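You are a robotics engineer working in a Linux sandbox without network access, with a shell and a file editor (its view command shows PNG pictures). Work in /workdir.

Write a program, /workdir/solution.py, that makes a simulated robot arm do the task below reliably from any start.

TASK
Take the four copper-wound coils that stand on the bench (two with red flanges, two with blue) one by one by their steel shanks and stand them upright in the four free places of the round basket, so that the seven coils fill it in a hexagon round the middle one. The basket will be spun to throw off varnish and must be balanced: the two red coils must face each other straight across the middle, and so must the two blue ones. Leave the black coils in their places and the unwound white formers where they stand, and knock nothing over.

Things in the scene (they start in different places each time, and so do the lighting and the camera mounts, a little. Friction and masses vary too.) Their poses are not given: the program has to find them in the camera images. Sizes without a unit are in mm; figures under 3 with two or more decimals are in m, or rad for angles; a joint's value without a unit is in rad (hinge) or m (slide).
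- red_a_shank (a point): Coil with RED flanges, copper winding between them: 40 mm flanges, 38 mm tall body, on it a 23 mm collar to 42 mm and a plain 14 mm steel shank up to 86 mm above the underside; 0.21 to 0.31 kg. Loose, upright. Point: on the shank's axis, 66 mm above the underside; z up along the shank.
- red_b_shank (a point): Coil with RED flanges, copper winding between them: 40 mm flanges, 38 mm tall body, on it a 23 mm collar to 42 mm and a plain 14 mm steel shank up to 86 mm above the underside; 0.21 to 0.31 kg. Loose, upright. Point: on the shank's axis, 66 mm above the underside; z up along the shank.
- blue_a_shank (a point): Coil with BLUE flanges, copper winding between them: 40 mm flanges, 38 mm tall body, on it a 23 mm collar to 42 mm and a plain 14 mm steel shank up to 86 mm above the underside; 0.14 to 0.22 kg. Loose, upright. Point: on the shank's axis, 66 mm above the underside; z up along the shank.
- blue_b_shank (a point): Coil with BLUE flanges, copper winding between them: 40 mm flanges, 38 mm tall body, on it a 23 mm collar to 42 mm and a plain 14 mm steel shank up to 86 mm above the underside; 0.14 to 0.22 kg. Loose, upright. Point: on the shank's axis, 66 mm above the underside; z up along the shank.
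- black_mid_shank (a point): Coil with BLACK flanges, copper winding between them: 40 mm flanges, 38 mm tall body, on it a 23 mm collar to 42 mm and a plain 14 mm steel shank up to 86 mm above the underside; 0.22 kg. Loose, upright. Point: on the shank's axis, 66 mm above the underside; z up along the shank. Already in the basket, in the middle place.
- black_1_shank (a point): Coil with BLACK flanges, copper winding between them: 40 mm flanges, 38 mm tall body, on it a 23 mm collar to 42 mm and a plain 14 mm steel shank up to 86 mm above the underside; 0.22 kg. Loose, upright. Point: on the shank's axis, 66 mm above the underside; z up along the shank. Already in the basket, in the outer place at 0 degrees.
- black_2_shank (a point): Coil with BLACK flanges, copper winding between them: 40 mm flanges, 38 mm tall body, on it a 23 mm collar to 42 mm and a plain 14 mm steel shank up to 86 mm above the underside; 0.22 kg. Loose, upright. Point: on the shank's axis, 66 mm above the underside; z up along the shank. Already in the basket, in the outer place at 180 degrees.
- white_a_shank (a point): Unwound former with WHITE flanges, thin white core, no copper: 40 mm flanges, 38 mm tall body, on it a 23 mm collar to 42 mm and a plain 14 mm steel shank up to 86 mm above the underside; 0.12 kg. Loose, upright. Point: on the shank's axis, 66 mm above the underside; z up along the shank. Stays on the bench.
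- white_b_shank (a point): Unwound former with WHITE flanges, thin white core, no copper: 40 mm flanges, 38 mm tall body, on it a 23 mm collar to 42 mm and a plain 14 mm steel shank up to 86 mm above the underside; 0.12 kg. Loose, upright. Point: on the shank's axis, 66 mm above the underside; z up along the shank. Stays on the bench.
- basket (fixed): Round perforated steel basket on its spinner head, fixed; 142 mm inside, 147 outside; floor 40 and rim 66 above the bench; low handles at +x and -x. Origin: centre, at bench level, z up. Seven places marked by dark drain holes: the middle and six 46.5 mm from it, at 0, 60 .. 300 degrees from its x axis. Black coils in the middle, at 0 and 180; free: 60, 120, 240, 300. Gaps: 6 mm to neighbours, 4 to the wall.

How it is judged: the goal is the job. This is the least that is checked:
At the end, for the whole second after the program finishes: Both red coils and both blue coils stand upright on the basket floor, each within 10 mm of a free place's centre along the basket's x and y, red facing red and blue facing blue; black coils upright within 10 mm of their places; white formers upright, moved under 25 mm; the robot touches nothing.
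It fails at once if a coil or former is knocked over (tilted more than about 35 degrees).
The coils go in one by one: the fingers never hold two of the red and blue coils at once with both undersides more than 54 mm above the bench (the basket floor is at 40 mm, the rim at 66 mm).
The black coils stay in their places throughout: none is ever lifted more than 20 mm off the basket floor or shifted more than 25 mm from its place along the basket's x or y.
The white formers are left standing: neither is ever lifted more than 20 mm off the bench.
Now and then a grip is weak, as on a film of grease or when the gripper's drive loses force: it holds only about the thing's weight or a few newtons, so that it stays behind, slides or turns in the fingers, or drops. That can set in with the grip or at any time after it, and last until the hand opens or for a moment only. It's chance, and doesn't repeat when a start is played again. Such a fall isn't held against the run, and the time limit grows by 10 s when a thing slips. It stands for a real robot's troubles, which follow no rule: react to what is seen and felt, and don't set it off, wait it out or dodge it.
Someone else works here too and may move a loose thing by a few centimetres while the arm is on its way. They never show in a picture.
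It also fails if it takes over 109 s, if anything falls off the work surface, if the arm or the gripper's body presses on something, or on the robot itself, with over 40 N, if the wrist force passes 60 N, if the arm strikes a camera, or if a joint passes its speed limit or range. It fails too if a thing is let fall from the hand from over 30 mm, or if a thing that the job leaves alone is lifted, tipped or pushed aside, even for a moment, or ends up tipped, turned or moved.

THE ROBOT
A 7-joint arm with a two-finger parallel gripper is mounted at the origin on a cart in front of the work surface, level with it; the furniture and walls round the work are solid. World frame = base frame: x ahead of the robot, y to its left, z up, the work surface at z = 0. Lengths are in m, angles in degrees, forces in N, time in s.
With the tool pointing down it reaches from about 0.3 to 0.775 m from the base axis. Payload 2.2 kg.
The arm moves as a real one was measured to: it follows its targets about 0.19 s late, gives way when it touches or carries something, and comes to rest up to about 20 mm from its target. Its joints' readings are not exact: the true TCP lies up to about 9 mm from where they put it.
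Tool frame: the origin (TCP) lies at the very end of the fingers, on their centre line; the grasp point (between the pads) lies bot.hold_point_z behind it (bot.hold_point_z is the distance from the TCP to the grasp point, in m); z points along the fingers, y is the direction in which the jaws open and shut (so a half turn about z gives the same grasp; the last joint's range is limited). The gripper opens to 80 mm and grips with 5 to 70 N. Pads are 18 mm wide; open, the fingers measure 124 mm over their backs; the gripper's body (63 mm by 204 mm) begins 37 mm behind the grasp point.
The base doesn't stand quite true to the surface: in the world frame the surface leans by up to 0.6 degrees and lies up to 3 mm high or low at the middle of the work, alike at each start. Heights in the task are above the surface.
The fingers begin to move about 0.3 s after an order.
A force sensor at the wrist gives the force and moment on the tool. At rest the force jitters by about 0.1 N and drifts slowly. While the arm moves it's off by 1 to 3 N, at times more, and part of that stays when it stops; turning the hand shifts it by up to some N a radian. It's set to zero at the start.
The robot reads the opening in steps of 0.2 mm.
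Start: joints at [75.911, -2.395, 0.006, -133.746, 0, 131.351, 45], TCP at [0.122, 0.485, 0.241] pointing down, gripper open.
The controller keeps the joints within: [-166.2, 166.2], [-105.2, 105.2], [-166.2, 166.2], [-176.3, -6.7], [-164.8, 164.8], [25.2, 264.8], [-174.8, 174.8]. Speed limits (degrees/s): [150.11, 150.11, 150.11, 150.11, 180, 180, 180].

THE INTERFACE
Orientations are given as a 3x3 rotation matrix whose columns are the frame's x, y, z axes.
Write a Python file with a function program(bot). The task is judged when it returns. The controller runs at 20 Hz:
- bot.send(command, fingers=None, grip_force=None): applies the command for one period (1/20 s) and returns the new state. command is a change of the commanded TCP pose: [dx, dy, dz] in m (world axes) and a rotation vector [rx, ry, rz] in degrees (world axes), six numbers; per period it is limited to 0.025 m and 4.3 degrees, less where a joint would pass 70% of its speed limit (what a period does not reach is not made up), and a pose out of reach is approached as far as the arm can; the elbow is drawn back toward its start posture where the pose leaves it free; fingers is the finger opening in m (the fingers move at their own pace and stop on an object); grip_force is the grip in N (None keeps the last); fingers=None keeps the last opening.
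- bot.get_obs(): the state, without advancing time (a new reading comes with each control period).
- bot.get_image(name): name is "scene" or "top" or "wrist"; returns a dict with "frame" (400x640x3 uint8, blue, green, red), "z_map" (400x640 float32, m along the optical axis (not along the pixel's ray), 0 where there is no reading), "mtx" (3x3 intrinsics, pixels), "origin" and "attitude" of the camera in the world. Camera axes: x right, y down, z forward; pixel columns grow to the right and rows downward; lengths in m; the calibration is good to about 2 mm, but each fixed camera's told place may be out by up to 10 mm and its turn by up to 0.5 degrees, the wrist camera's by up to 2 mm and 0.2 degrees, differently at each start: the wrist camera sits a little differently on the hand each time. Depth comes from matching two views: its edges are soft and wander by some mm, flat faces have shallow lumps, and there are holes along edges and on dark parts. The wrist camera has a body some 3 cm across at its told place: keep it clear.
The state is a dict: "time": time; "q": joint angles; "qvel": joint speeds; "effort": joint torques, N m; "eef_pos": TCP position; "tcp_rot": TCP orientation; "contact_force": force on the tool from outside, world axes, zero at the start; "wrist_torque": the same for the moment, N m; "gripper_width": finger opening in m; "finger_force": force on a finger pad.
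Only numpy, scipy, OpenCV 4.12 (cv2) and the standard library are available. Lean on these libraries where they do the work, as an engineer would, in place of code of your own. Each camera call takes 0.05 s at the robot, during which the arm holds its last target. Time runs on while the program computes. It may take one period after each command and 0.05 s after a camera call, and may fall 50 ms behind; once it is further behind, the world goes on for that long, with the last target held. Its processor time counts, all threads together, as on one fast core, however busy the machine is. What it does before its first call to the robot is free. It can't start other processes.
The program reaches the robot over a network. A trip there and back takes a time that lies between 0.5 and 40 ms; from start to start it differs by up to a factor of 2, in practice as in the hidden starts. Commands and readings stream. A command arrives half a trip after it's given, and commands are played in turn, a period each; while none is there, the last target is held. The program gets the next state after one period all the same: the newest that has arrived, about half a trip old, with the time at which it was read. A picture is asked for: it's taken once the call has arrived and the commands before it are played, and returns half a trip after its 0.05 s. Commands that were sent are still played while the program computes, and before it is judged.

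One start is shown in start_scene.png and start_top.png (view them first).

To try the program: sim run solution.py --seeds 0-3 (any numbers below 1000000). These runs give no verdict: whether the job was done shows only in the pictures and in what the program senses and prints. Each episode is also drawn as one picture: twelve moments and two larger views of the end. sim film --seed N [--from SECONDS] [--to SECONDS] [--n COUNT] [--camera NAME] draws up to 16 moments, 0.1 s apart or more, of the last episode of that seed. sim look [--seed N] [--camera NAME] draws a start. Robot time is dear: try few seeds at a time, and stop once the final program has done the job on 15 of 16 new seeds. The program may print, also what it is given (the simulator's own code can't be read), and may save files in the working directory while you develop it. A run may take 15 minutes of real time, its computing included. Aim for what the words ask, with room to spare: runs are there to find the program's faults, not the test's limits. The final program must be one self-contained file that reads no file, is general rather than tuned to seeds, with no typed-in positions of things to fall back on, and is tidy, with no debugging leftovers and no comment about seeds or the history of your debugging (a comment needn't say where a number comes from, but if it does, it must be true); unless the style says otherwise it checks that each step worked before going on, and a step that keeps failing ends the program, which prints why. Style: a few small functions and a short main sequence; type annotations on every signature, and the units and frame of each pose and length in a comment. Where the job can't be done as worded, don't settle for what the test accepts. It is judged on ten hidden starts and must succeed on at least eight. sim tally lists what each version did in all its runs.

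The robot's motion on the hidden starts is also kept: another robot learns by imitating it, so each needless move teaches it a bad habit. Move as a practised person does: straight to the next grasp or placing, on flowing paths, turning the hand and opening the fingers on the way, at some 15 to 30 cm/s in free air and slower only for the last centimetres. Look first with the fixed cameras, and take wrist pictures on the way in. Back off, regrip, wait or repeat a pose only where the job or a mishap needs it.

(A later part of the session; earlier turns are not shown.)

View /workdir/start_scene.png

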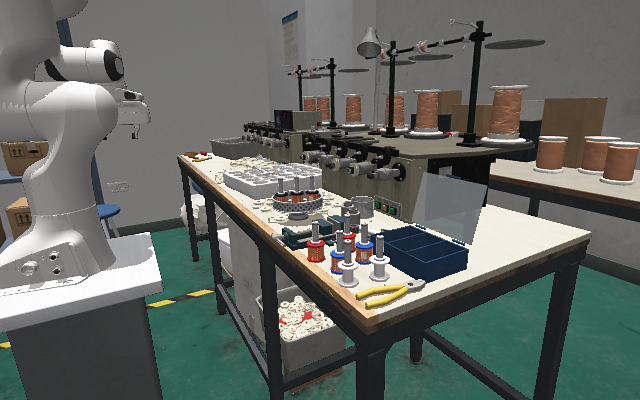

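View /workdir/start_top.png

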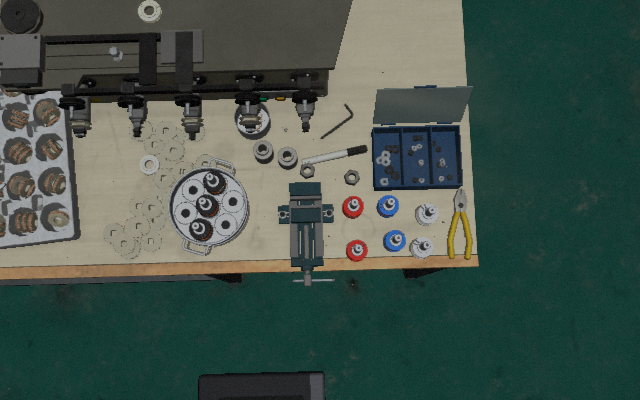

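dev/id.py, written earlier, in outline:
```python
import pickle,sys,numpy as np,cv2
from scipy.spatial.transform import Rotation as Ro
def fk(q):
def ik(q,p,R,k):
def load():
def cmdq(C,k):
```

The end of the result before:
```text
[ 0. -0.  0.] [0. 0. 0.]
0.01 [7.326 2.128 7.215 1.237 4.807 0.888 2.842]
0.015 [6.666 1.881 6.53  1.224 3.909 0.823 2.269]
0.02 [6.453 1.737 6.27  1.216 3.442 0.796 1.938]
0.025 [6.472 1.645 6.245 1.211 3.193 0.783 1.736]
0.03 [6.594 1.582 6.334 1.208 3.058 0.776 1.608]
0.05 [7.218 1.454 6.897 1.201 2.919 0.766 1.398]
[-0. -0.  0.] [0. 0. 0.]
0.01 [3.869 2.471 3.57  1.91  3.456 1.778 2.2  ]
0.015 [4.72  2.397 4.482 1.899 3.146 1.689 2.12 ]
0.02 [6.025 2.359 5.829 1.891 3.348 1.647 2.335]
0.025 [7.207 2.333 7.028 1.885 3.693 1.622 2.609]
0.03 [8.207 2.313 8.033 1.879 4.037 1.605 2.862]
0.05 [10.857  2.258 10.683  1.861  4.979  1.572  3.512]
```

```bash
cd /workdir; cat > dev/id2.py <<'E'
import sys;sys.path.insert(0,'dev')
from id import *
from scipy.optimize import least_squares
from scipy.signal import lfilter
S=[]
for C,O in load():
    q=np.radians([o['q'] for o in O]);t=np.array([o['time'] for o in O]);p,R,_=fk(Q0);P=[];Rs=[]
    for c in C:
        p=p+c[:3];R=Ro.from_rotvec(c[3:],degrees=True).as_matrix()@R;P.append(p);Rs.append(R)
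    base=np.diag([1,-1,-1.]);ang=lambda R:np.unwrap(Ro.from_matrix(np.array(R)@base).as_euler('ZYX')[:,::-1],axis=0)
    X=np.c_[P,ang(Rs)];Y=np.c_[[o['eef_pos'] for o in O],ang([o['tcp_rot'] for o in O])]
    J=np.array([fk(a)[2] for a in q]);yaw=Y[:,5]
    Rz=Ro.from_euler('z',yaw).as_matrix().transpose(0,2,1);J[:,3:]=Rz@J[:,3:]
    qv=np.array([o['qvel'] for o in O]);F=np.array([o['finger_force']>5 for o in O])
    s=np.zeros_like(q)
    for i in range(1,len(q)): s[i]=np.clip(s[i-1]+(q[i]-q[i-1])/.0006,-1,1)
    tt=np.arange(0,t[-1]+.1,.005);Xz=X[np.clip(np.searchsorted(t-.05,tt,side='right')-1,0,None)]
    S.append((t,tt,Xz,Y,J,s,qv,F,q))
def filt(Xz,tt,t,d,a,b):
    Z=Xz-Xz[0]
    for tau in(a,b):
        k=1-np.exp(-.005/max(tau,1e-4));Z=lfilter([k],[1,k-1],Z,axis=0)
    return np.array([np.interp(t-d,tt,Z[:,j]) for j in range(6)]).T+Xz[0]
W=np.array([1,1,1,.1,.1,.03])*1000
def res(x,ret=False):
    A=[];B=[]
    for t,tt,Xz,Y,J,s,qv,F,q in S:
        E=filt(Xz,tt,t,*x[:3])-Y
        A.append(np.concatenate([J*s[:,None,:],J,J*np.radians(qv)[:,None,:],(J@J[:,2,:,None])*F[:,None,None]],2)*W[:,None]);B.append(E*W)
    A=np.concatenate(A);B=np.concatenate(B);A2=A.reshape(-1,A.shape[2])
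    c=np.linalg.solve(A2.T@A2+1e2*np.eye(A2.shape[1]),A2.T@B.ravel())
    return (c,B,A@c) if ret else (B-A@c).ravel()
r=least_squares(res,[.05,.08,.05],loss='soft_l1',diff_step=.02);c,B,M=res(r.x,1)
print(r.x,'\nfric',c[:7]*1000,'\nbias',c[7:14]*1000,'\nvisc',c[14:21],c[21:],(B-M).std(0),B.std(0))
t=np.arange(len(B))*.05
plot([(t,[B[:,j],M[:,j]],15) for j in range(3)]+[(t,[B[:,j],M[:,j]],5) for j in range(3,6)],'dev/a.png')
E
python3 dev/id2.py
```

View /workdir/dev/a.png

```text
[0.168 0.041 0.041] 
fric [ 0.537  2.867 -0.658  4.223 11.279  8.477 12.617] 
bias [-13.381 -21.822  12.652 -12.708  -5.419   0.668   5.459] 
visc [-0.041  0.031 -0.034  0.029 -0.077  0.075 -0.034] [0.005] [3.242 2.061 3.036 0.493 0.964 0.275] [5.546 4.867 4.001 1.08  1.391 0.325]
```

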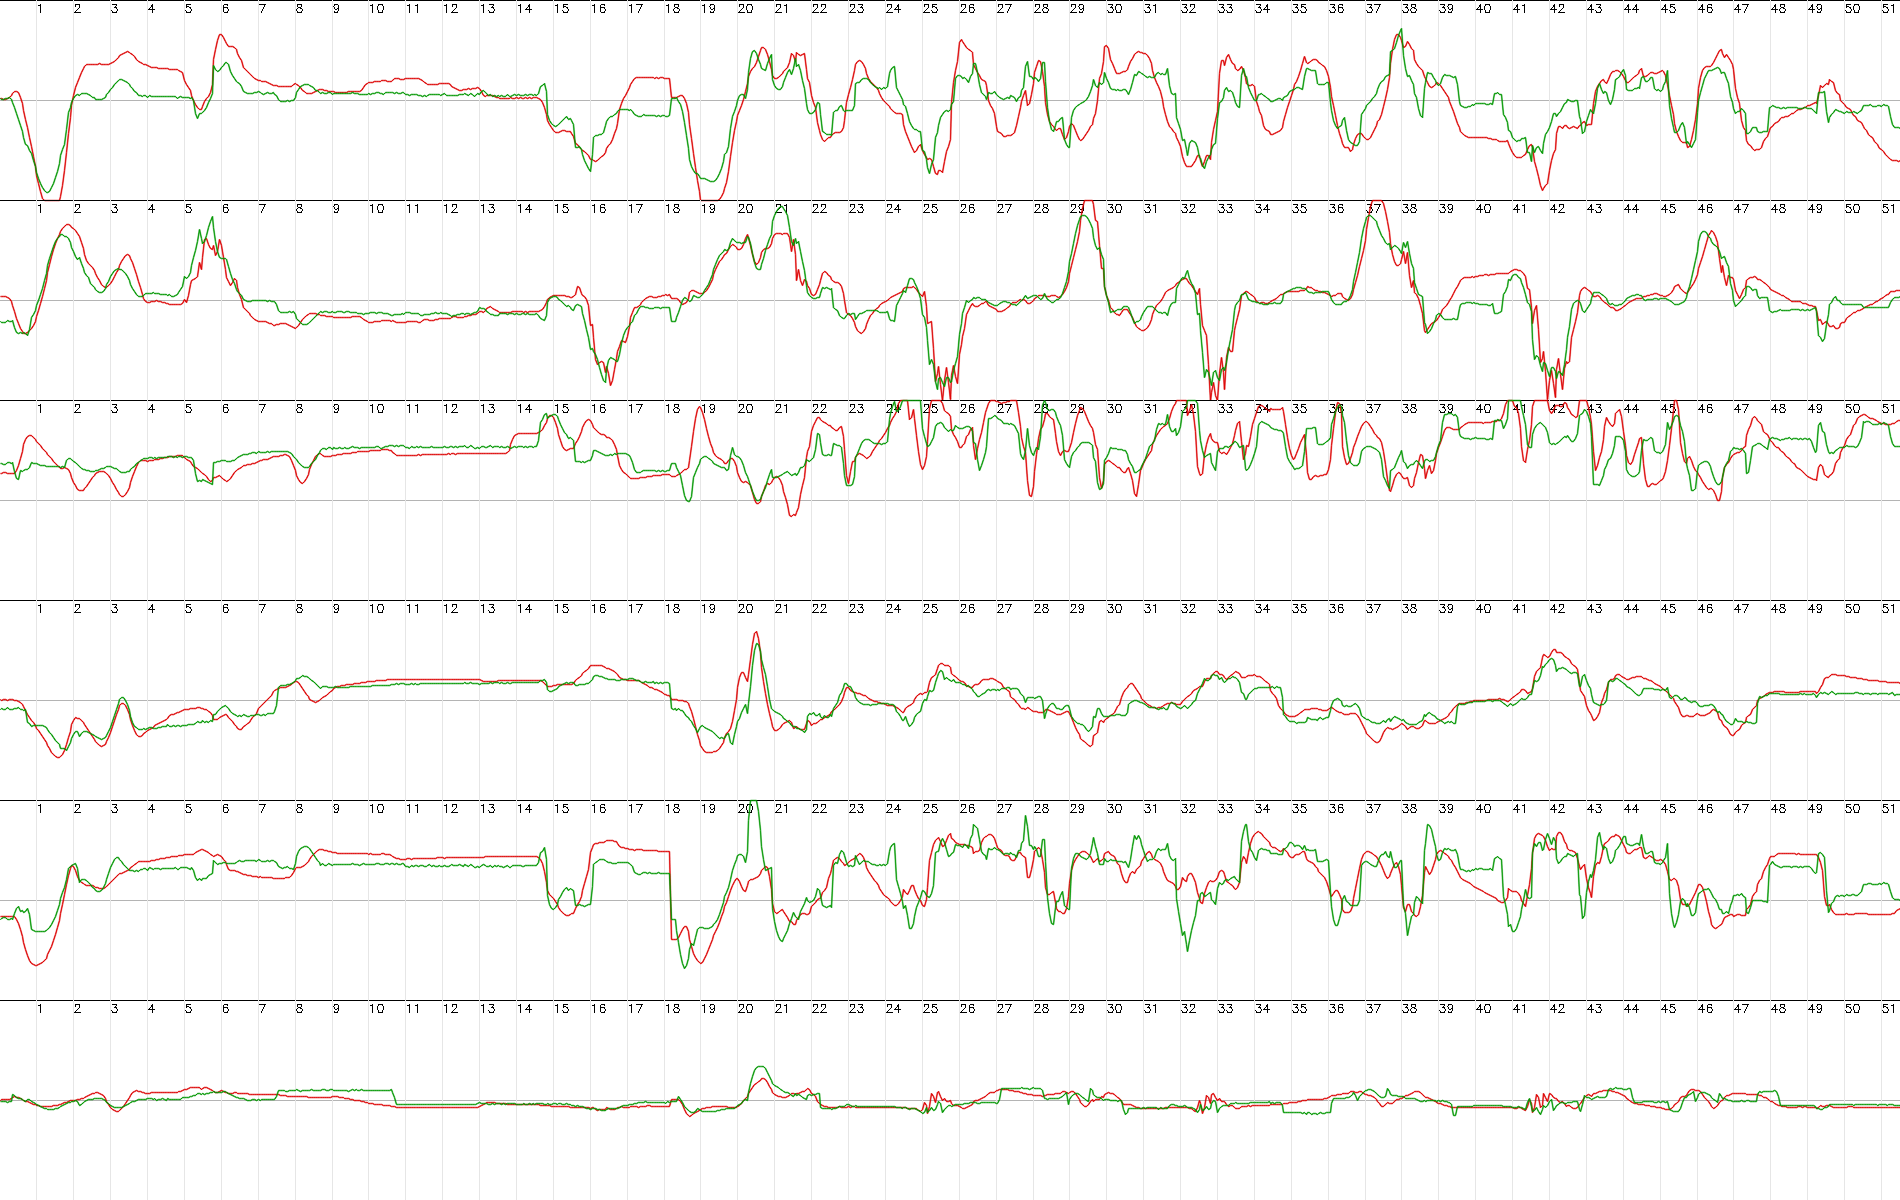

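```bash
cd /workdir; cat > dev/id3.py <<'E'
import sys;sys.path.insert(0,'dev')
from id import *
rows=[];img=np.full((800,1800,3),255,'u1')
for n,(C,O) in enumerate(load()):
    q=np.radians([o['q'] for o in O]);t=np.array([o['time'] for o in O]);p,R,_=fk(Q0);Q=[]
    qv=np.radians([o['qvel'] for o in O])
    for i,c in enumerate(C):
        p=p+c[:3];R=Ro.from_rotvec(c[3:],degrees=True).as_matrix()@R
        a=q[i].copy();a[2]=np.interp(t[i]+.15,t,q[:,2]);m=[0,1,3,4,5,6]
        for _ in range(4):
            pp,RR,J=fk(a);a[m]+=np.linalg.solve(J[:,m],np.r_[p-pp,Ro.from_matrix(R@RR.T).as_rotvec()])
        Q.append(a)
    Q=np.array(Q);E=np.array([np.interp(t-.15,t,Q[:,j]) for j in range(7)]).T-q
    for k,j in enumerate([0,1,3,4,5,6]):
        for e,v in zip(E[:,j],qv[:,j]): cv2.circle(img,(int(300+600*(k%3)+np.clip(v*600,-295,295)),int(200+400*(k//3)-np.clip(e*5000,-195,195))),1,[(200,0,0),(0,0,200)][n],-1)
        cv2.line(img,(600*(k%3),200+400*(k//3)),(600*(k%3)+590,200+400*(k//3)),(150,)*3)
        if n==1: rows.append((t[:450],[E[:450,j]*1000,qv[:450,j]*100],40))
plot(rows,'dev/a.png');cv2.imwrite('dev/b.png',img)
E
python3 dev/id3.py
```

View /workdir/dev/a.png

View /workdir/dev/b.png

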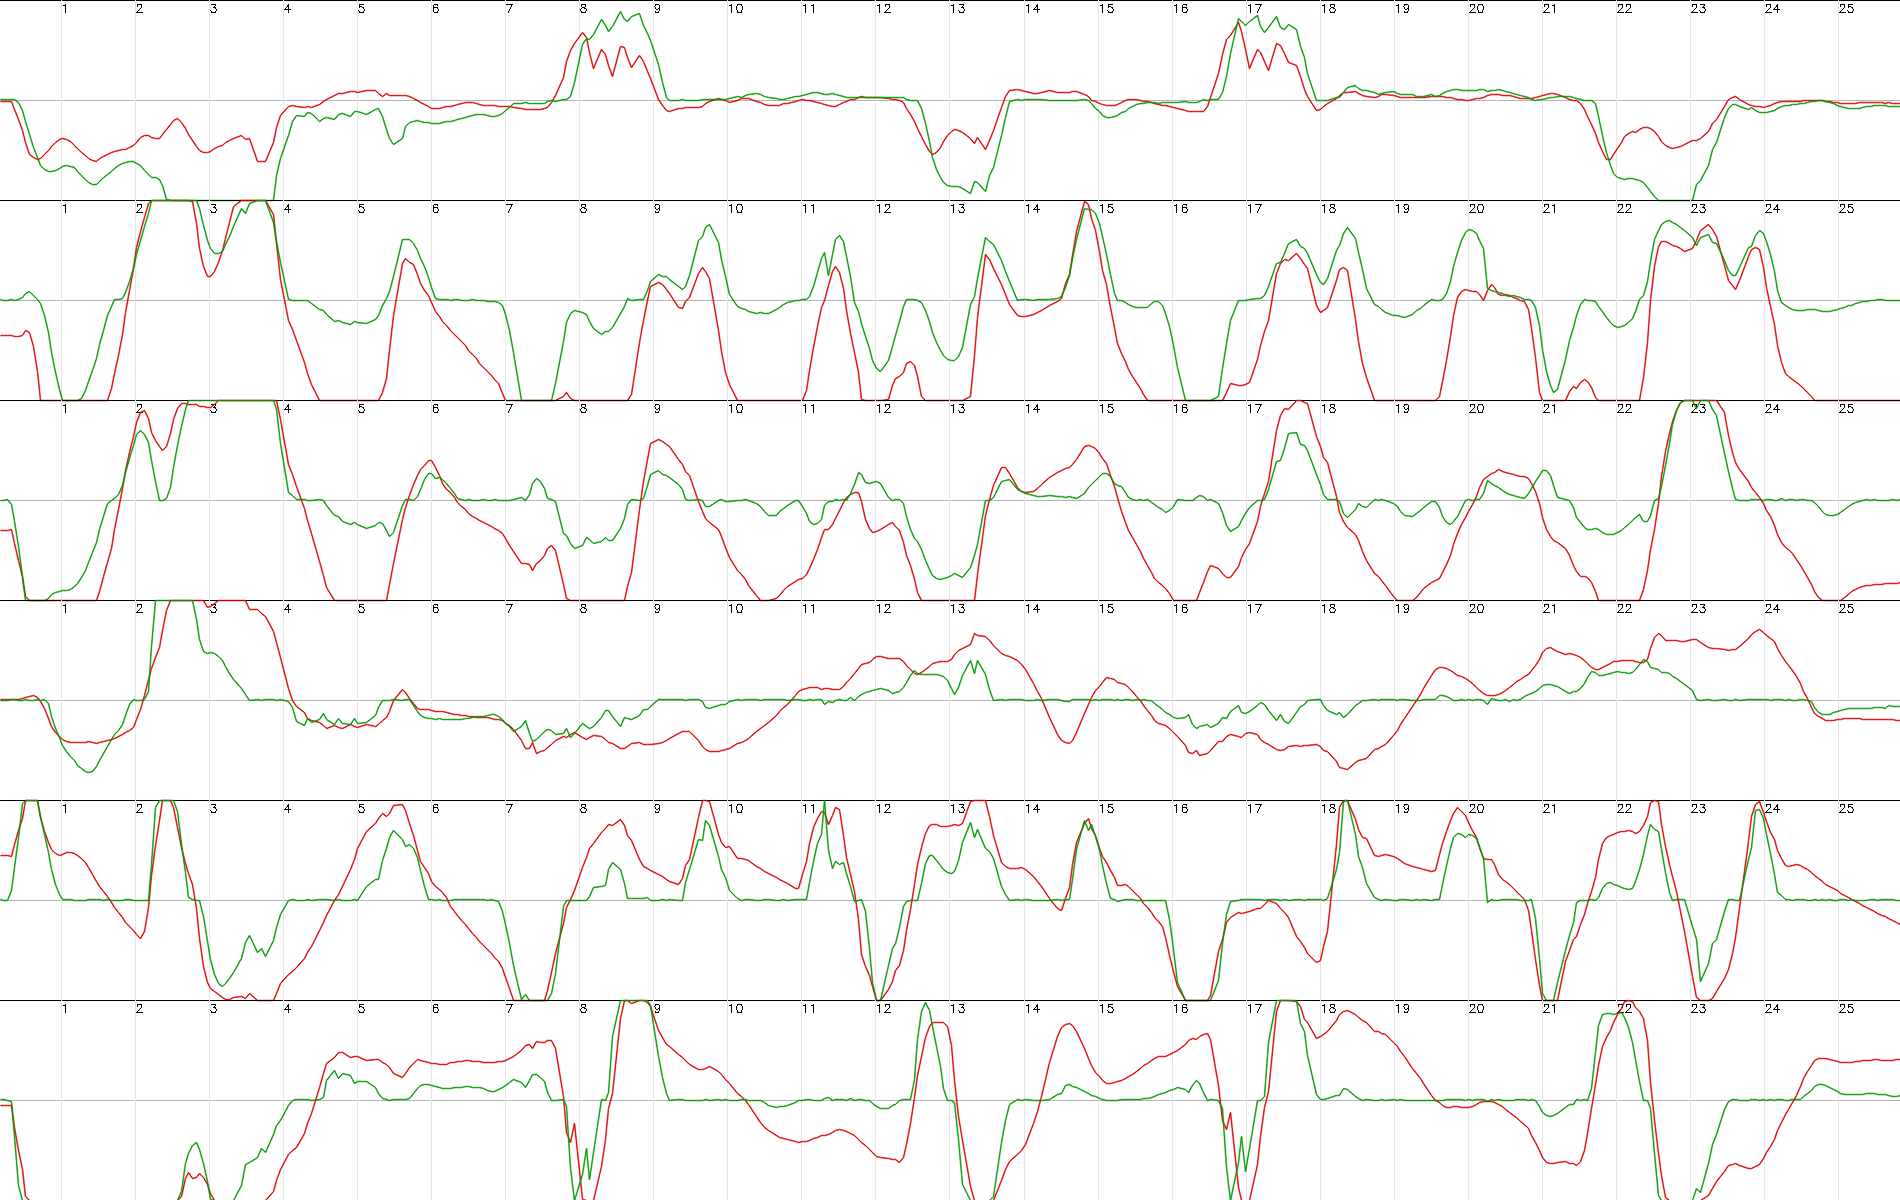

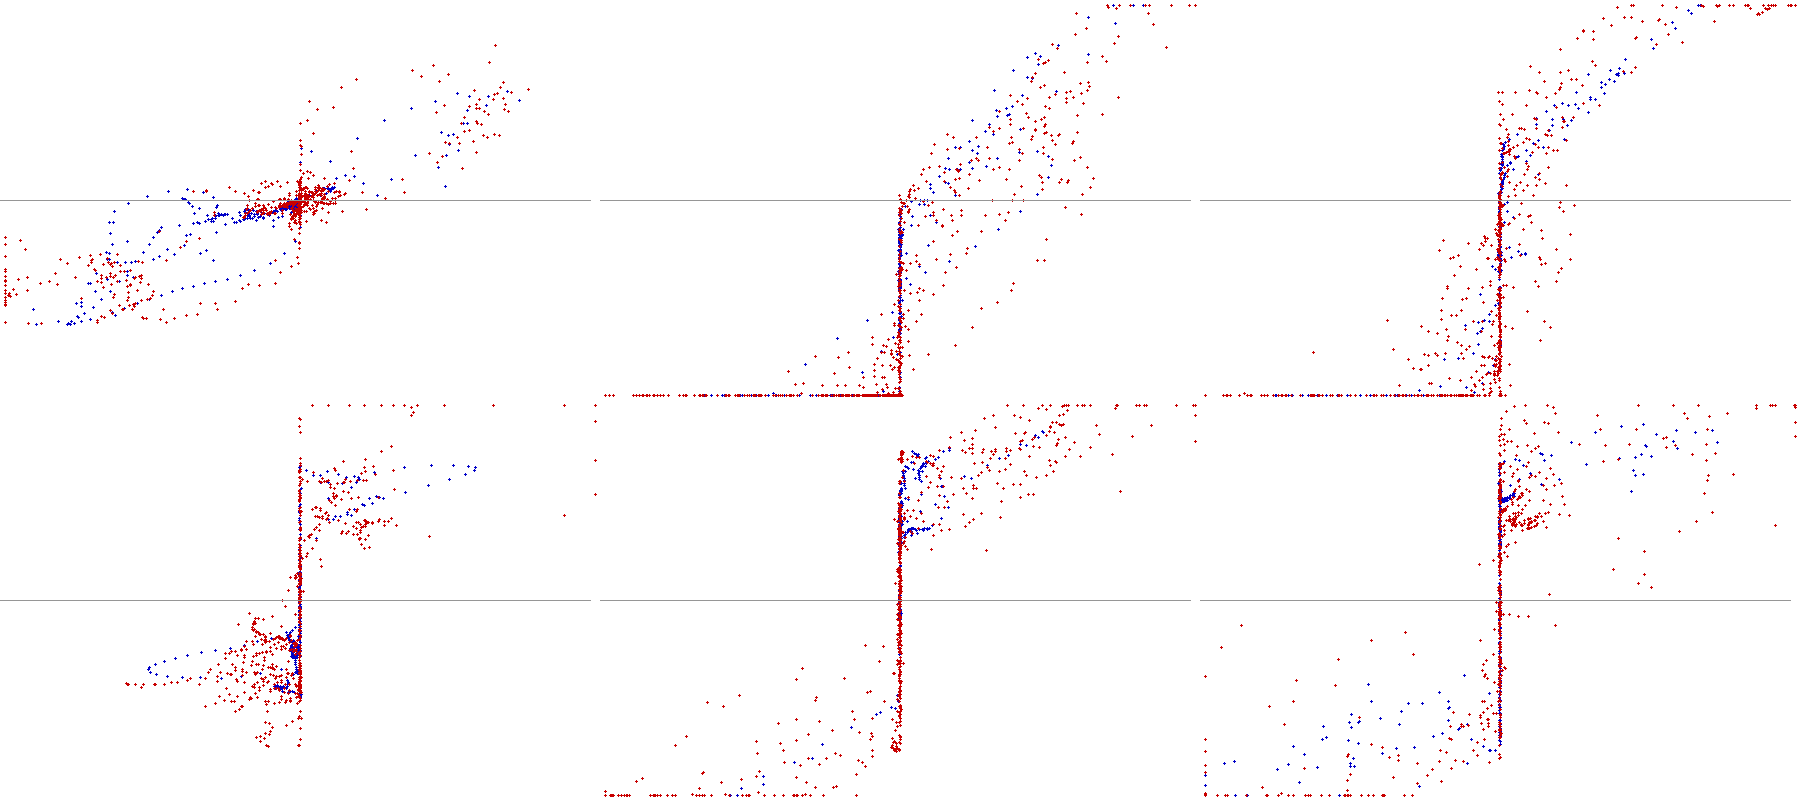

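```bash
cd /workdir; cat > dev/id4.py <<'E'
import sys;sys.path.insert(0,'dev')
from id import *
def frames(q):
    T=np.eye(4);out=[]
    for i,((a,d,al),t) in enumerate(zip(DH,q)):
        if i==6:t=t-np.pi/4
        ca,sa,c,s=np.cos(np.radians(al)),np.sin(np.radians(al)),np.cos(t),np.sin(t)
        T=T@np.array([[c,-s,0,a],[s*ca,c*ca,-sa,-d*sa],[s*sa,c*sa,ca,d*ca],[0,0,0,1]]);out.append(T)
    return out
def greg(q):
    F=frames(q);Y=np.zeros((7,28))
    for j in range(7):
        z,o=F[j][:3,2],F[j][:3,3]
        for l in range(j,7):
            Y[j,4*l]=np.cross(z,F[l][:3,3]-o)[2]*9.81
            for a in range(3):Y[j,4*l+1+a]=np.cross(z,F[l][:3,a])[2]*9.81
    return Y
if __name__=='__main__':
 rows=[]
 for n,(C,O) in enumerate(load()):
    q=np.radians([o['q'] for o in O]);t=np.array([o['time'] for o in O]);qv=np.radians([o['qvel'] for o in O]);tau=np.array([o['effort'] for o in O])
    m=np.array([o['finger_force']<5 for o in O])
    G=np.array([greg(a) for a in q]);A=G[m].reshape(-1,28);c=np.linalg.lstsq(A,tau[m].ravel(),rcond=1e-4)[0];r=tau-G@c
    print(r[m].std(0))
    if n==0: rows=[(t,[r[:,j],qv[:,j]*5],3) for j in range(7)]
    # drift of the commanded pose
    p=fk(Q0)[0]+np.cumsum(C[:,:3],0);print(fk(Q0)[0],(p-np.array([o['eef_pos'] for o in O]))[::40].T*1000)
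 plot(rows,'dev/a.png',H=160)
E
python3 dev/id4.py
```

View /workdir/dev/a.png

```text
[0.88  0.854 0.779 0.754 0.444 0.268 0.379]
[0.122 0.485 0.241] [[  0.173  30.854   5.132   3.581   2.479   2.699   2.524   0.322  -3.647   3.297]
 [  0.464 -24.723  -0.337 -39.694  -4.261  -3.338  -2.505  -1.746  37.375   0.746]
 [  4.035   0.741   5.835   0.342 -14.21    7.324   6.87   10.011   9.213   3.844]]
[0.965 1.536 0.894 1.117 0.652 0.543 0.411]
[0.122 0.485 0.241] [[  0.356  26.074  -8.059  -2.966   9.534   9.402   8.373 -10.514  -4.211  -3.745   4.983  -5.675   3.53    2.172  20.046  -2.305  -3.221]
 [  0.165 -46.873   5.376   1.101  -5.95    1.167   1.692   4.178  -0.602   0.682 -27.364   4.038  44.775   0.143 -54.928   0.539  -1.523]
 [  3.547 -26.914  14.963  19.083   2.299  32.669   6.121  78.24   19.536  49.56   -0.717  11.671  16.293 -20.324   0.312   7.114  12.378]]
```

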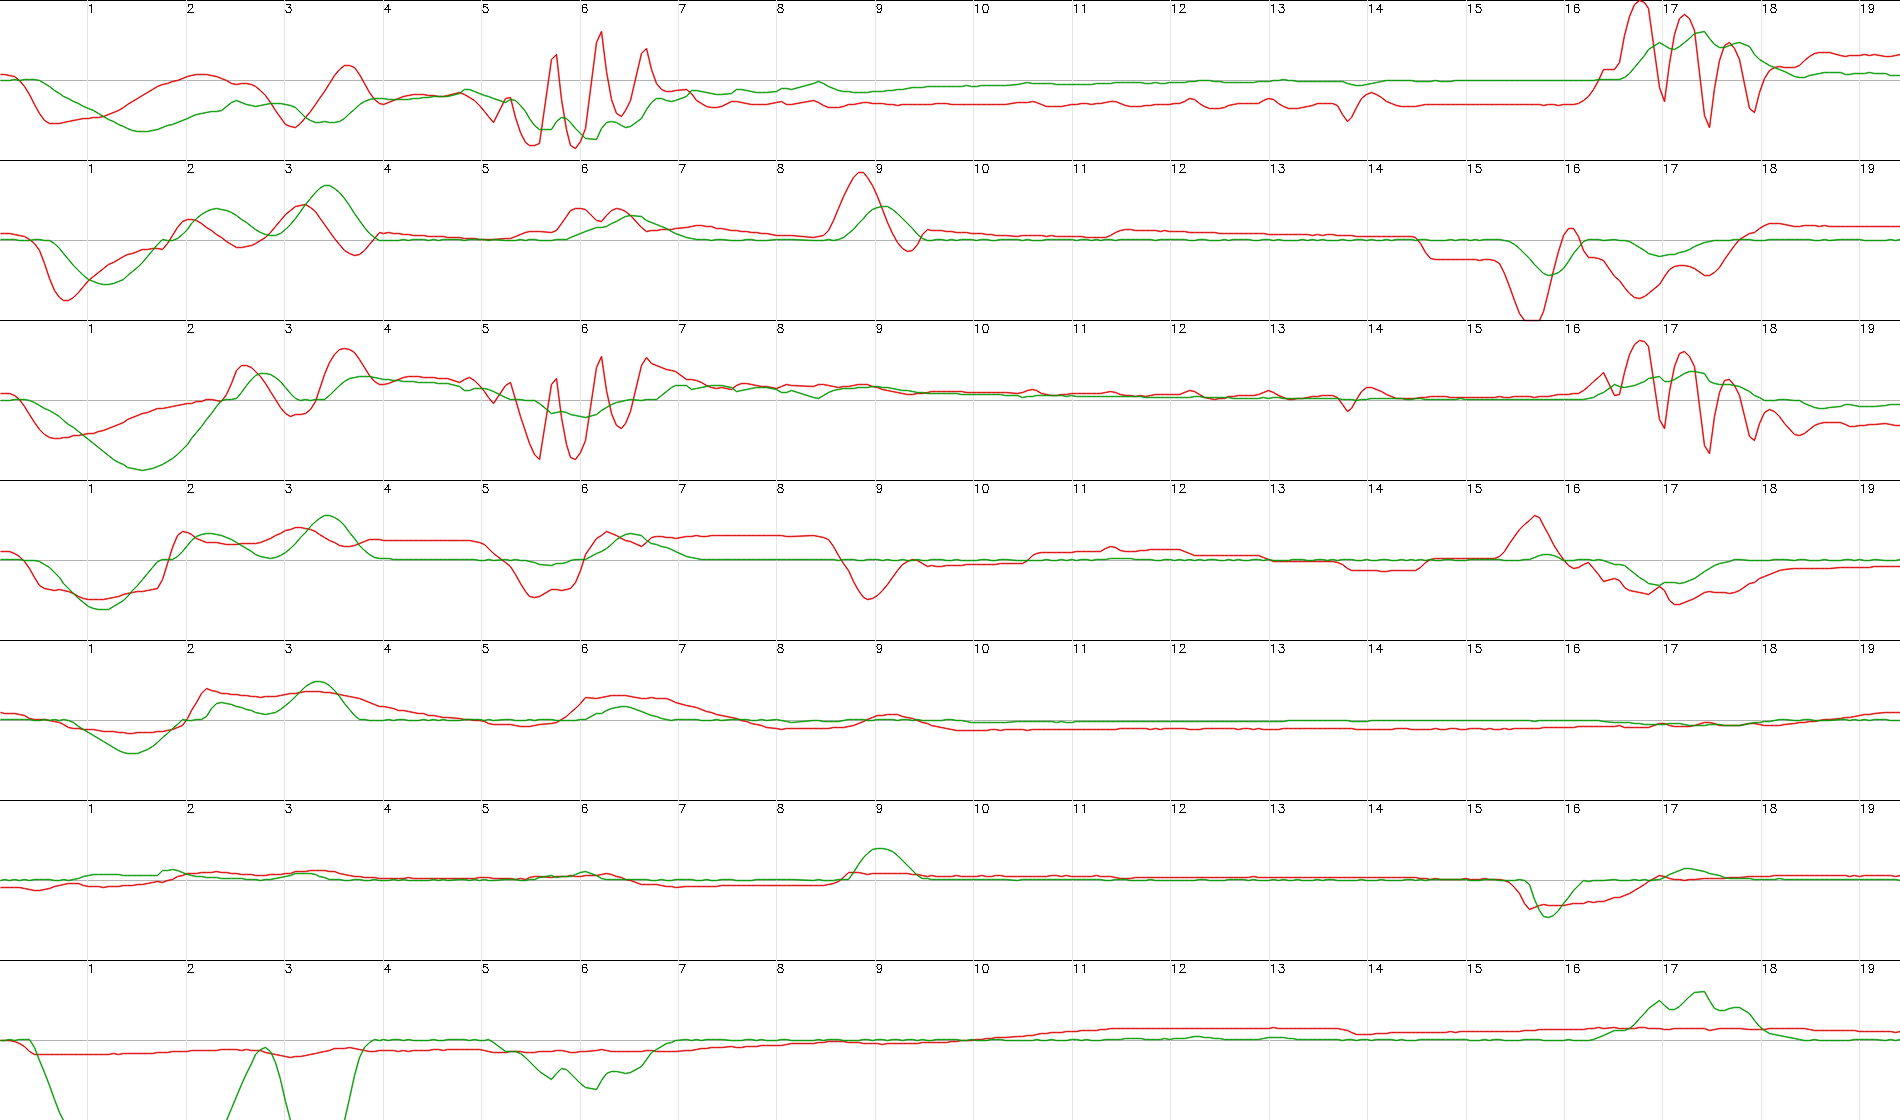

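```bash
cd /workdir; cat > dev/id5.py <<'E'
import sys;sys.path.insert(0,'dev')
from id import *
from id4 import greg
import id as M
from scipy.signal import lfilter
D=load()
def mk(mask):
    def ik(q,p,R,k):
        J=fk(q)[2];q=q+k*(np.eye(7)-np.linalg.pinv(J)@J)@((Q0-q)*mask)
        for _ in range(2):
            pp,RR,J=fk(q);q=q+np.linalg.pinv(J)@np.r_[p-pp,Ro.from_matrix(R@RR.T).as_rotvec()]
        return q
    return ik
best=None
for mask in ([0,0,1,0,0,0,0],[0,1,1,1,1,1,0],[0,1,1,1,1,1,1]):
  M.ik=mk(np.array(mask))
  for k in (.03,.05,.08,.1):
    e=[];Qs=[]
    for C,O in D:
        q=np.radians([o['q'] for o in O]);t=np.array([o['time'] for o in O]);Q=M.cmdq(C,k);Qs.append(Q)
        e.append(np.degrees((np.interp(t-.2,t,Q[:,2])-q[:,2]).std()))
    print(mask,k,e)
    if best is None or sum(e)<best[0]:best=(sum(e),Qs)
Qs=best[1]
pre=[]
for (C,O),Q in zip(D,Qs):
    q=np.radians([o['q'] for o in O]);t=np.array([o['time'] for o in O]);qv=np.radians([o['qvel'] for o in O]);tau=np.array([o['effort'] for o in O])
    pre.append((q,t,qv,tau,np.array([greg(a) for a in q]),np.array([fk(a)[2] for a in q]),Q))
for d in (0,.02,.04,.06,.08):
 for a in (.001,.02,.04,.06):
  A=[];B=[]
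  for q,t,qv,tau,G,J,Q in pre:
    tt=np.arange(0,t[-1]+.1,.005);Z=Q[np.clip(np.searchsorted(t-.05,tt,side='right')-1,0,None)]-Q[0];k=1-np.exp(-.005/a);Z=lfilter([k],[1,k-1],Z,axis=0)+Q[0]
    E=np.array([np.interp(t-d,tt,Z[:,j]) for j in range(7)]).T-q;JT=J.transpose(0,2,1)
    f=lambda e:[np.eye(7)*e[:,None,:],JT[:,:,:3]@J[:,:3]@e[...,None],JT[:,:,3:]@J[:,3:]@e[...,None]]
    A.append(np.concatenate(f(E)+f(-qv)+[G],2).reshape(-1,46));B.append(tau.ravel())
  A=np.vstack(A);B=np.concatenate(B);c=np.linalg.lstsq(A,B,rcond=1e-7)[0];print(d,a,'%.3f'%(B-A@c).std(),np.round(c[:18],1))
E
python3 dev/id5.py
```

```text
[0, 0, 1, 0, 0, 0, 0] 0.03 [np.float64(1.419269433839447), np.float64(2.987570135748537)]
[0, 0, 1, 0, 0, 0, 0] 0.05 [np.float64(2.1590000111835828), np.float64(1.2017575111484595)]
[0, 0, 1, 0, 0, 0, 0] 0.08 [np.float64(5.105774115719369), np.float64(3.695050672805051)]
[0, 0, 1, 0, 0, 0, 0] 0.1 [np.float64(6.285669463263411), np.float64(4.908325228180391)]
[0, 1, 1, 1, 1, 1, 0] 0.03 [np.float64(1.1490506514652923), np.float64(0.6420151036232251)]
[0, 1, 1, 1, 1, 1, 0] 0.05 [np.float64(2.6021331967141834), np.float64(2.6292860477839435)]
[0, 1, 1, 1, 1, 1, 0] 0.08 [np.float64(5.5108586385945975), np.float64(5.037044034977589)]
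[0, 1, 1, 1, 1, 1, 0] 0.1 [np.float64(6.653472420116169), np.float64(6.037074742758815)]
[0, 1, 1, 1, 1, 1, 1] 0.03 [np.float64(25.277330511992897), np.float64(18.634484945971437)]
[0, 1, 1, 1, 1, 1, 1] 0.05 [np.float64(25.09041134910214), np.float64(17.985383692493347)]
[0, 1, 1, 1, 1, 1, 1] 0.08 [np.float64(24.052736839387258), np.float64(17.618804248164153)]
[0, 1, 1, 1, 1, 1, 1] 0.1 [np.float64(23.573182536259182), np.float64(17.577622869559747)]
0 0.001 0.547 [  5.   23.   -4.    6.1  25.8  15.    7.  150.4   4.2  -0.4   3.   -1.3   0.3   4.    1.5   1.3  25.2   0.6]
0 0.02 0.483 [  5.6  24.7  -3.4   7.1  27.1  18.4   8.8 196.2   5.3  -0.5   3.5  -1.2   0.8   3.9   2.2   1.5  30.4   0.8]
0 0.04 0.447 [  6.   26.8  -3.2   8.4  27.8  20.9  10.  227.9   6.   -0.7   4.   -1.2   1.3   3.6   2.4   1.5  32.3   0.8]
0 0.06 0.419 [  6.5  29.3  -2.9   9.7  28.1  23.2  11.  261.    6.5  -0.8   4.5  -1.3   1.7   3.1   2.6   1.5  33.    0.8]
0.02 0.001 0.475 [  5.6  24.7  -3.3   7.   27.2  18.7   9.  201.    5.5  -0.5   3.5  -1.2   0.9   3.9   2.2   1.5  31.2   0.8]
0.02 0.02 0.450 [  5.9  26.1  -3.1   8.   27.7  20.3   9.7 221.    5.9  -0.6   3.8  -1.2   1.2   3.7   2.4   1.5  32.4   0.9]
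0.02 0.04 0.411 [  6.5  29.   -2.8   9.6  28.1  23.2  11.  261.4   6.6  -0.8   4.5  -1.3   1.7   3.2   2.7   1.6  34.1   0.8]
0.02 0.06 0.385 [  7.1  32.   -2.5  10.8  28.1  25.7  12.1 300.8   6.8  -1.    5.1  -1.5   2.1   2.6   2.8   1.5  34.2   0.7]
0.04 0.001 0.475 [  5.6  24.7  -3.3   7.   27.2  18.7   9.  201.    5.5  -0.5   3.5  -1.2   0.9   3.9   2.2   1.5  31.2   0.8]
0.04 0.02 0.405 [  6.4  29.1  -2.7   9.9  28.1  23.   10.9 259.5   6.8  -0.8   4.6  -1.3   1.8   3.3   2.7   1.6  34.2   0.9]
0.04 0.04 0.367 [  7.4  32.8  -2.3  11.3  28.   26.1  12.2 310.9   7.1  -1.    5.5  -1.6   2.3   2.6   2.9   1.5  35.5   0.8]
0.04 0.06 0.351 [  8.4  36.3  -1.9  11.9  27.6  28.4  13.2 354.7   6.7  -1.3   6.1  -1.9   2.4   2.    2.8   1.4  34.5   0.6]
0.06 0.001 0.366 [  6.8  34.8  -2.4  11.7  27.9  25.8  12.1 300.9   7.5  -1.    6.1  -1.6   2.3   2.7   2.9   1.6  34.1   0.8]
0.06 0.02 0.352 [  7.4  35.7  -2.2  12.   27.8  26.9  12.5 322.4   7.4  -1.1   6.3  -1.7   2.5   2.5   3.    1.5  35.1   0.7]
0.06 0.04 0.337 [  9.   38.6  -1.7  12.2  27.2  29.2  13.4 373.5   6.6  -1.4   6.8  -2.1   2.6   1.9   2.9   1.4  35.6   0.5]
0.06 0.06 0.346 [ 10.1  42.   -1.3  12.   26.5  30.8  14.1 414.    5.5  -1.7   7.2  -2.5   2.6   1.3   2.7   1.2  32.8   0.3]
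0.08 0.001 0.366 [  6.8  34.8  -2.4  11.7  27.9  25.8  12.1 300.9   7.5  -1.    6.1  -1.6   2.3   2.7   2.9   1.6  34.1   0.8]
0.08 0.02 0.334 [  8.6  37.5  -1.7  12.2  27.3  28.6  13.2 360.4   6.9  -1.3   6.7  -2.    2.6   2.1   3.    1.5  36.3   0.6]
0.08 0.04 0.346 [ 10.5  41.8  -1.2  11.9  26.4  30.8  14.1 419.7   5.5  -1.7   7.4  -2.6   2.7   1.4   2.8   1.3  34.9   0.3]
0.08 0.06 0.381 [ 11.3  46.   -0.9  11.3  25.7  31.8  14.7 451.5   4.1  -2.1   7.7  -3.    2.5   0.7   2.3   1.   29.4   0. ]
```

```bash
cd /workdir; cat > dev/dyn.py <<'E'
import sys;sys.path.insert(0,'dev')
from id import *
from id4 import frames,greg
LK=[(4.97,(.004,.002,-.048),.009),(.65,(-.003,-.029,.003),.02),(3.23,(.0275,.039,-.0665),.028),(3.59,(-.053,.104,.0275),.025),(1.23,(-.012,.041,-.038),.025),(1.67,(.06,-.014,-.01),.004),(1.6,(.005,0,-.115),.008)]
def mass(q):
    F=frames(q);z=np.array([f[:3,2] for f in F]);o=np.array([f[:3,3] for f in F]);M=np.zeros((7,7))
    for l,(m,c,I) in enumerate(LK):
        k=(np.arange(7)<=l)[:,None];Jv=np.cross(z,F[l][:3,:3]@c+o[l]-o)*k;Jw=z*k;M+=m*Jv@Jv.T+I*Jw@Jw.T
    return M
def ik(q,p,R,k=.027):
    J=fk(q)[2];q=q+k*(np.eye(7)-np.linalg.pinv(J)@J)@((Q0-q)*[0,1,1,1,1,1,0])
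    for _ in range(2):
        pp,RR,J=fk(q);q=q+np.linalg.pinv(J)@np.r_[p-pp,Ro.from_matrix(R@RR.T).as_rotvec()]
    return q
# Kq, Dq, Kx Kr Dx Dr, fric, arm, tau, mscale | bias
X0=np.r_[40,30,50,25,35,25,10, 4,6,5,5,3,2,1, 400,15,37,2, .8,.8,.6,.8,.6,.45,.4, .15,.15,.15,.15,.1,.1,.1, .08,1]
DT=.01
def stepdyn(P,bias,q,v,qf,qc,J,M,fr,load):
    qf=qf+(qc-qf)*(1-np.exp(-DT/P[:,32:33]));A=J[:3].T@J[:3];B=J[3:].T@J[3:];I=np.eye(7)
    K=I*P[:,None,:7]+P[:,14,None,None]*A+P[:,15,None,None]*B;D=I*P[:,None,7:14]+P[:,16,None,None]*A+P[:,17,None,None]*B
    MM=M*P[:,33,None,None]+I*P[:,None,25:32];H=np.linalg.inv(MM+DT*D)
    u=(K@(qf-q)[...,None])[...,0]
    w=(H@((MM@v[...,None])[...,0]+DT*(u+bias-load*J[2]+fr))[...,None])[...,0]
    for _ in range(3):
        for j in range(7):
            n=np.clip(fr[:,j]-w[:,j]/(H[:,j,j]*DT),-P[:,18+j],P[:,18+j]);w=w+H[:,:,j]*((n-fr[:,j])*DT)[:,None];fr[:,j]=n
    return q+w*DT,w,qf,fr
def prep(C,O,tmax=99):
    q=np.radians([o['q'] for o in O]);t=np.array([o['time'] for o in O]);p,R,_=fk(Q0);a=Q0;Q=[]
    for c in C:
        p=p+c[:3];R=Ro.from_rotvec(c[3:],degrees=True).as_matrix()@R;a=ik(a,p,R);Q.append(a)
    Q=np.array(Q);J=np.array([fk(a)[2] for a in q]);M=np.array([mass(a) for a in q])
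    w=np.array([o['finger_force']>5 for o in O])*2.2;good=np.ones(len(t))
    for i,o in enumerate(O):
        if o.get('ph')=='let_go' or o['contact_force'][2]>4: good[max(i-2,0):i+6]=0;w[i]=0
    return q,t,Q,J,M,w,good
def simulate(X,d):
    q,t,Q,J,M,w,good=d;P=X0*np.exp(X[:,:34]);bias=X[:,34:41];n=len(X);s=np.tile(q[0],(n,1));v=s*0;qf=np.tile(Q0,(n,1));fr=s*0;out=np.zeros((n,len(t),7));T=t[0];out[:,0]=s
    for i in range(1,len(t)):
        while T<t[i]-DT/2:
            k=max(np.searchsorted(t-.05+.04,T,side='right')-1,0);s,v,qf,fr=stepdyn(P,bias,s,v,qf,Q[k],J[i],M[i],fr,w[i]);T+=DT
        out[:,i]=s+v*(t[i]-T)
    # task-space error, second-order effects of the unknown null space removed
    Xc=np.einsum('tij,ntj->nti',J,out-q);Xc[:,:,:3]+=d_off(d)[:,:3];Xc[:,:,3:]+=d_off(d)[:,3:]
    return Xc*good[:,None]*[1e3,1e3,1e3,200,200,60]
_c={}
def d_off(d):
    if id(d) not in _c:
        q,t,Q,J=d[:4];Qd=np.array([np.interp(t-.2,t,Q[:,j]) for j in range(7)]).T;o=[]
        for a,b,j in zip(q,Qd,J):
            p,R,_=fk(a);p2,R2,_=fk(b);o.append(np.r_[p2-p,Ro.from_matrix(R2@R.T).as_rotvec()]-j@(b-a))
        _c[id(d)]=np.array(o)
    return _c[id(d)]
if __name__=='__main__':
    ds=[prep(*x) for x in load()];x=np.zeros(41);x[35]=1.2;lam=3
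    def res(X): return np.hstack([simulate(X,d).reshape(len(X),-1) for d in ds]+[X*np.r_[[4]*34,[1]*7]])
    for it in range(14):
        R=res(np.vstack([x,x+np.eye(41)*.03]));Jm=(R[1:]-R[0]).T/.03;wt=1/np.sqrt(1+(R[0]/2)**2)
        cand=np.array([x-np.linalg.solve((Jm.T*wt)@Jm+l*np.eye(41),(Jm.T*wt)@R[0]) for l in(1,30,300,3000,3e4)]);cs=np.sqrt(1+(res(cand)/2)**2).sum(1);x=cand[cs.argmin()]
        print(it,R[0][:-41].reshape(-1,6).std(0),flush=True)
    print(X0*np.exp(x[:34]),x[34:]);np.save('dev/x.npy',x)
    E=res(x[None])[0][:-41].reshape(-1,6);t=np.arange(len(E))*.05;plot([(t,[E[:,j]],10) for j in range(6)],'dev/a.png',H=150)
E
OMP_NUM_THREADS=1 python3 dev/dyn.py
```

```text
0 [2.036 2.687 1.462 0.93  1.338 0.35 ]
1 [0.952 1.052 1.041 0.597 0.449 0.18 ]
2 [0.87  0.885 0.849 0.504 0.376 0.202]
3 [0.821 0.856 0.827 0.487 0.376 0.192]
4 [0.801 0.846 0.82  0.495 0.391 0.188]
5 [0.796 0.844 0.82  0.501 0.394 0.188]
6 [0.796 0.844 0.82  0.501 0.394 0.188]
7 [0.795 0.844 0.82  0.502 0.395 0.188]
8 [0.795 0.843 0.82  0.502 0.395 0.188]
9 [0.795 0.843 0.82  0.502 0.395 0.188]
10 [0.795 0.843 0.82  0.502 0.395 0.188]
11 [0.795 0.843 0.82  0.502 0.395 0.188]
12 [0.795 0.843 0.82  0.502 0.395 0.188]
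13 [0.795 0.843 0.82  0.502 0.395 0.188]
[ 62.777  45.06   75.552  18.683  68.155  59.37   15.584   6.961   7.879   8.802   4.042   5.348   5.48    1.473 287.733  10.194  22.125   1.431   0.714   1.156   0.502   0.856   1.334   1.645   0.449   0.223   0.409   0.179   0.154   0.092   0.34
   0.084   0.067   0.815] [ 0.202  2.124  0.112 -0.541 -0.098 -0.068 -0.004]
```

```bash
cd /workdir; cat > dev/opt.py <<'E'
import sys;sys.path.insert(0,'dev')
from dyn import *
from multiprocessing import Pool
xm=np.load('dev/x.npy');PM=X0*np.exp(xm[:34]);BM=xm[34:]
def lim(v,l):return v*min(1,l/max(np.linalg.norm(v),1e-12))
def att(h):return Ro.from_euler('xz',[180,h],degrees=True).as_matrix()
def scenario(seed):
    r=np.random.default_rng(seed);ref=np.r_[.53,.02,.16,180.];vel=np.zeros(4);goal=ref.copy();rows=[];zs=[.25];st=dict(load=0,tag=0,n=0)
    def run(cond,pics=False):
        while not cond():
            st['n']+=1;dt=.11 if pics and st['n']%5==0 else .05
            for _ in range(3):
                for ax,sp,ac in((slice(0,2),.27,.6),(slice(2,3),zs[0],.6),(slice(3,4),55,150)):
                    g=goal[ax]-ref[ax];w=lim(6*g,min(sp,np.sqrt(1.3*ac*np.linalg.norm(g))));vel[ax]+=lim(w-vel[ax],ac*dt/3)
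                ref[:]+=vel*dt/3
            rows.append((dt,ref.copy(),vel.copy(),goal.copy(),st['load'],st['tag']))
    def wait(n):
        k=len(rows);run(lambda:len(rows)>=k+n)
    d=lambda:np.linalg.norm(goal[:2]-ref[:2])
    wait(10)
    for k in range(2):
        c=np.r_[r.uniform(.45,.54),r.uniform(-.38,-.23)];goal[:]=*c,.15,np.degrees(np.arctan2(c[1],c[0]))+180+r.uniform(-20,20);st['tag']=0
        run(lambda:d()<.2);goal[2]=.115;run(lambda:d()<.004,True);goal[:2]+=r.normal(0,.001,2);goal[2]=.054;zs[0]=.11;st['tag']=1
        run(lambda:ref[2]<.056);wait(12);st['load']=r.uniform(1.4,3);st['tag']=3
        hi=(k+seed)%2;goal[2]=.2 if hi else .165;zs[0]=.2;run(lambda:ref[2]>.135);st['tag']=0
        goal[[0,1,3]]=r.uniform(.48,.59),r.uniform(-.04,.08),180+r.uniform(-15,15);run(lambda:d()<.015,True);goal[2]=.16;zs[0]=.12;run(lambda:d()<.003,True)
        goal[:2]+=r.normal(0,.0005,2);goal[2]=.094;zs[0]=.07;st['tag']=2;run(lambda:ref[2]<.095);wait(4);st['tag']=0;wait(8);st['load']=0;st['tag']=3;goal[2]=.16;zs[0]=.2;run(lambda:ref[2]>.14);wait(2)
    q=Q0.copy();q[0]=0;q[6]=-2.3
    for _ in range(20):q=ik(q,rows[0][1][:3],att(180))
    Q=[]
    for row in rows:q=ik(q,row[1][:3],att(row[1][3]));Q.append(q)
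    Q=np.array(Q);return rows,Q,np.array([fk(a)[2] for a in Q]),np.array([mass(a) for a in Q]),seed
NAMES='lag kv ka kpxy kpz kixy kiz kd kpr kir fzr fzz fzp frr ftt eps vfade elim'.split()
C0=np.array([.17,.08,.003,.5,.5,3,2,.03,.3,.5,.002,.002,0,.002,.001,.02,.08,.005]);SG=np.array([.02,.02,.003,.2,.2,1,1,.02,.2,.5,.001,.001,.004,.001,.001,.005,.03,.001])
def roll(C,sc,trace=False):
    rows,Q,J,M,seed=sc;r=np.random.default_rng(seed);n=len(C);c=dict(zip(NAMES,C.T[:,:,None]));P=PM.copy();P[18:25]*=r.uniform(.7,1.3,7);P[:14]*=r.uniform(.9,1.1);P=np.tile(P,(n,1));delay=r.uniform(.025,.06)
    T=np.cumsum([a[0] for a in rows]);REF=np.array([a[1] for a in rows]);VEL=np.array([a[2] for a in rows]);s=np.tile(Q[0],(n,1));v=s*0;qf=s.copy();fr=s*0;t=T[0];trim=np.zeros((n,6));trim[:,2]=.006;cm=[];cost=np.zeros(n);prev=None;tr=[];offs=[];worst=np.zeros((n,5))
    for i,(dt,ref,vel,goal,load,tag) in enumerate(rows):
        while t<T[i]-DT/2:
            k=np.searchsorted(T[:i]+delay,t,side='right')-1;s,v,qf,fr=stepdyn(P,BM,s,v,qf,cm[k] if k>=0 else qf,J[max(i-3,0)],M[i],fr,load);t+=DT
        k=max(i-3,0);e=(s-Q[k])@J[k].T;pos=REF[k,:3]+e[:,:3]+(np.cross(e[:,3:],[0,0,-.054]) if load else 0)
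        due=np.array([np.interp(T[i]-c['lag'][:,0],T,REF[:,j]) for j in range(3)]).T
        err=due-pos;err*=np.minimum(1,abs(c['elim'])/np.maximum(np.linalg.norm(err,axis=1,keepdims=True),1e-9));er=-e[:,3:]*[1,1,0]
        fade=1/(1+(np.linalg.norm(VEL[k,:2])/c['vfade'])**2)
        trim[:,:3]+=dt*fade*err*np.c_[c['kixy'],c['kixy'],c['kiz']];trim[:,3:]+=dt*fade*er*c['kir']
        de=0 if prev is None else (err-prev)/dt;prev=err
        rad=np.r_[ref[:2],0]/np.linalg.norm(ref[:2]);tan=np.cross([0,0,1],rad);sg=lambda x:np.tanh(x/abs(c['eps']))
        acc=(vel[:3]-VEL[max(i-1,0),:3])/dt
        off=trim+np.c_[err*np.c_[c['kpxy'],c['kpxy'],c['kpz']]+c['kd']*de+c['kv']*vel[:3]+c['ka']*acc+sg(vel[2])*(-c['fzr']*rad+c['fzz']*[0,0,1])+sg(vel[:3]@rad)*c['frr']*rad+sg(vel[:3]@tan)*c['ftt']*tan, er*c['kpr']+sg(vel[2])*c['fzp']*tan]
        cm.append(Q[i]+off@np.linalg.pinv(J[i]).T);offs.append(off[:,:3]*1000)
        g=(pos-goal[:3])*1000;xy=np.linalg.norm(g[:,:2],axis=1);z=pos[:,2]
        w=(tag==1)*(z<.095)*(.3+.7*(z<.06))+(tag==2)*(z<.138)*3+(tag==3)*(z<(.10 if load else .13))*.25
        cost+=w*xy**2+(tag in(1,2))*np.minimum(g[:,2],0)**2*.7+.02*((due-pos)**2).sum(1)*1e6+(tag in(1,2))*(np.degrees(er)**2).sum(1)*.3
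        if i>1:cost+=.03*((offs[-1]-2*offs[-2]+offs[-3])**2).sum(1)
        worst=np.maximum(worst,np.c_[xy*(tag==1)*(z<.095),xy*(tag==2)*(z<.136),xy*(tag==3)*(z<(.10 if load else .13)),-g[:,2]*(tag==1),np.degrees(np.linalg.norm(er,axis=1))*(tag==2)]);tr.append(np.r_[g[0],(due-pos)[0]*1000,tag])
    return (T,np.array(tr),worst) if trace else cost/len(rows)
SC=[scenario(s) for s in range(12)]
def ev(a):return roll(a[0],SC[a[1]])
if __name__=='__main__':
  for name,fix in(('full',{}),('lean',dict(ka=0,kd=0,kpr=0,fzp=0,frr=0,ftt=0))):
    m=C0.copy();sg=SG.copy();rg=np.random.default_rng(0)
    for k,x in fix.items():m[NAMES.index(k)]=x;sg[NAMES.index(k)]=0
    S=np.diag(sg**2)
    with Pool(4) as p:
      for it in range(22):
        C=rg.multivariate_normal(m,S,120);C[0]=m;co=np.mean(p.map(ev,[(C,k) for k in range(8)]),0);el=C[np.argsort(co)[:20]];d=el-m;S=.6*S+.4*d.T@d/20;m=el.mean(0)
    print(name,co[0],dict(zip(NAMES,np.round(m,4).tolist())));np.save(f'dev/c_{name}.npy',m)
    print(np.array([roll(m[None],sc,True)[2][0] for sc in SC]).T.round(1),flush=True)
E
time OMP_NUM_THREADS=1 OPENBLAS_NUM_THREADS=1 python3 dev/opt.py
```

```text
full 0.8685018600927527 {'lag': 0.2392, 'kv': 0.0182, 'ka': -0.0, 'kpxy': 0.4553, 'kpz': 0.1562, 'kixy': 3.7195, 'kiz': 2.2077, 'kd': 0.0401, 'kpr': 0.7724, 'kir': 0.3662, 'fzr': 0.0063, 'fzz': 0.0061, 'fzp': -0.0012, 'frr': 0.0026, 'ftt': -0.0021, 'eps': 0.0154, 'vfade': 0.0188, 'elim': 0.0073}
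[[2.2 3.5 1.9 2.5 1.4 3.6 1.8 2.5 3.3 3.3 2.  1.8]
 [1.2 1.  2.1 1.8 2.  1.5 1.2 1.1 1.4 1.8 1.3 1.1]
 [3.9 5.9 4.  3.8 3.4 5.  4.2 4.5 5.3 4.9 1.8 3.9]
 [0.  0.  0.  0.8 0.7 0.  0.  0.2 0.  0.  0.  0.9]
 [1.1 1.1 1.2 1.  1.2 0.9 0.9 0.9 0.8 1.1 0.8 1.1]]
lean 1.2292221303086932 {'lag': 0.2674, 'kv': -0.0145, 'ka': -0.0, 'kpxy': 0.7618, 'kpz': 0.3196, 'kixy': 1.5065, 'kiz': 2.5492, 'kd': 0.0, 'kpr': 0.0, 'kir': 0.3227, 'fzr': 0.006, 'fzz': 0.0063, 'fzp': -0.0, 'frr': -0.0, 'ftt': 0.0, 'eps': 0.0082, 'vfade': 0.0, 'elim': 0.0055}
[[2.5 3.6 2.  3.3 2.3 3.2 2.5 3.3 2.6 3.8 2.7 2.6]
 [1.1 1.3 1.  2.3 1.4 2.1 1.2 2.3 4.  3.  1.9 1.7]
 [4.2 6.1 4.5 4.3 4.4 4.6 4.7 4.5 5.9 4.6 2.6 4.9]
 [1.1 0.5 0.9 1.2 1.1 0.8 1.1 0.1 0.2 1.4 1.9 0.9]
 [1.8 1.5 1.8 1.6 1.7 1.5 1.6 1.8 1.5 1.9 1.3 1.8]]

real	1m39.299s
user	5m37.712s
sys	0m0.460s
```

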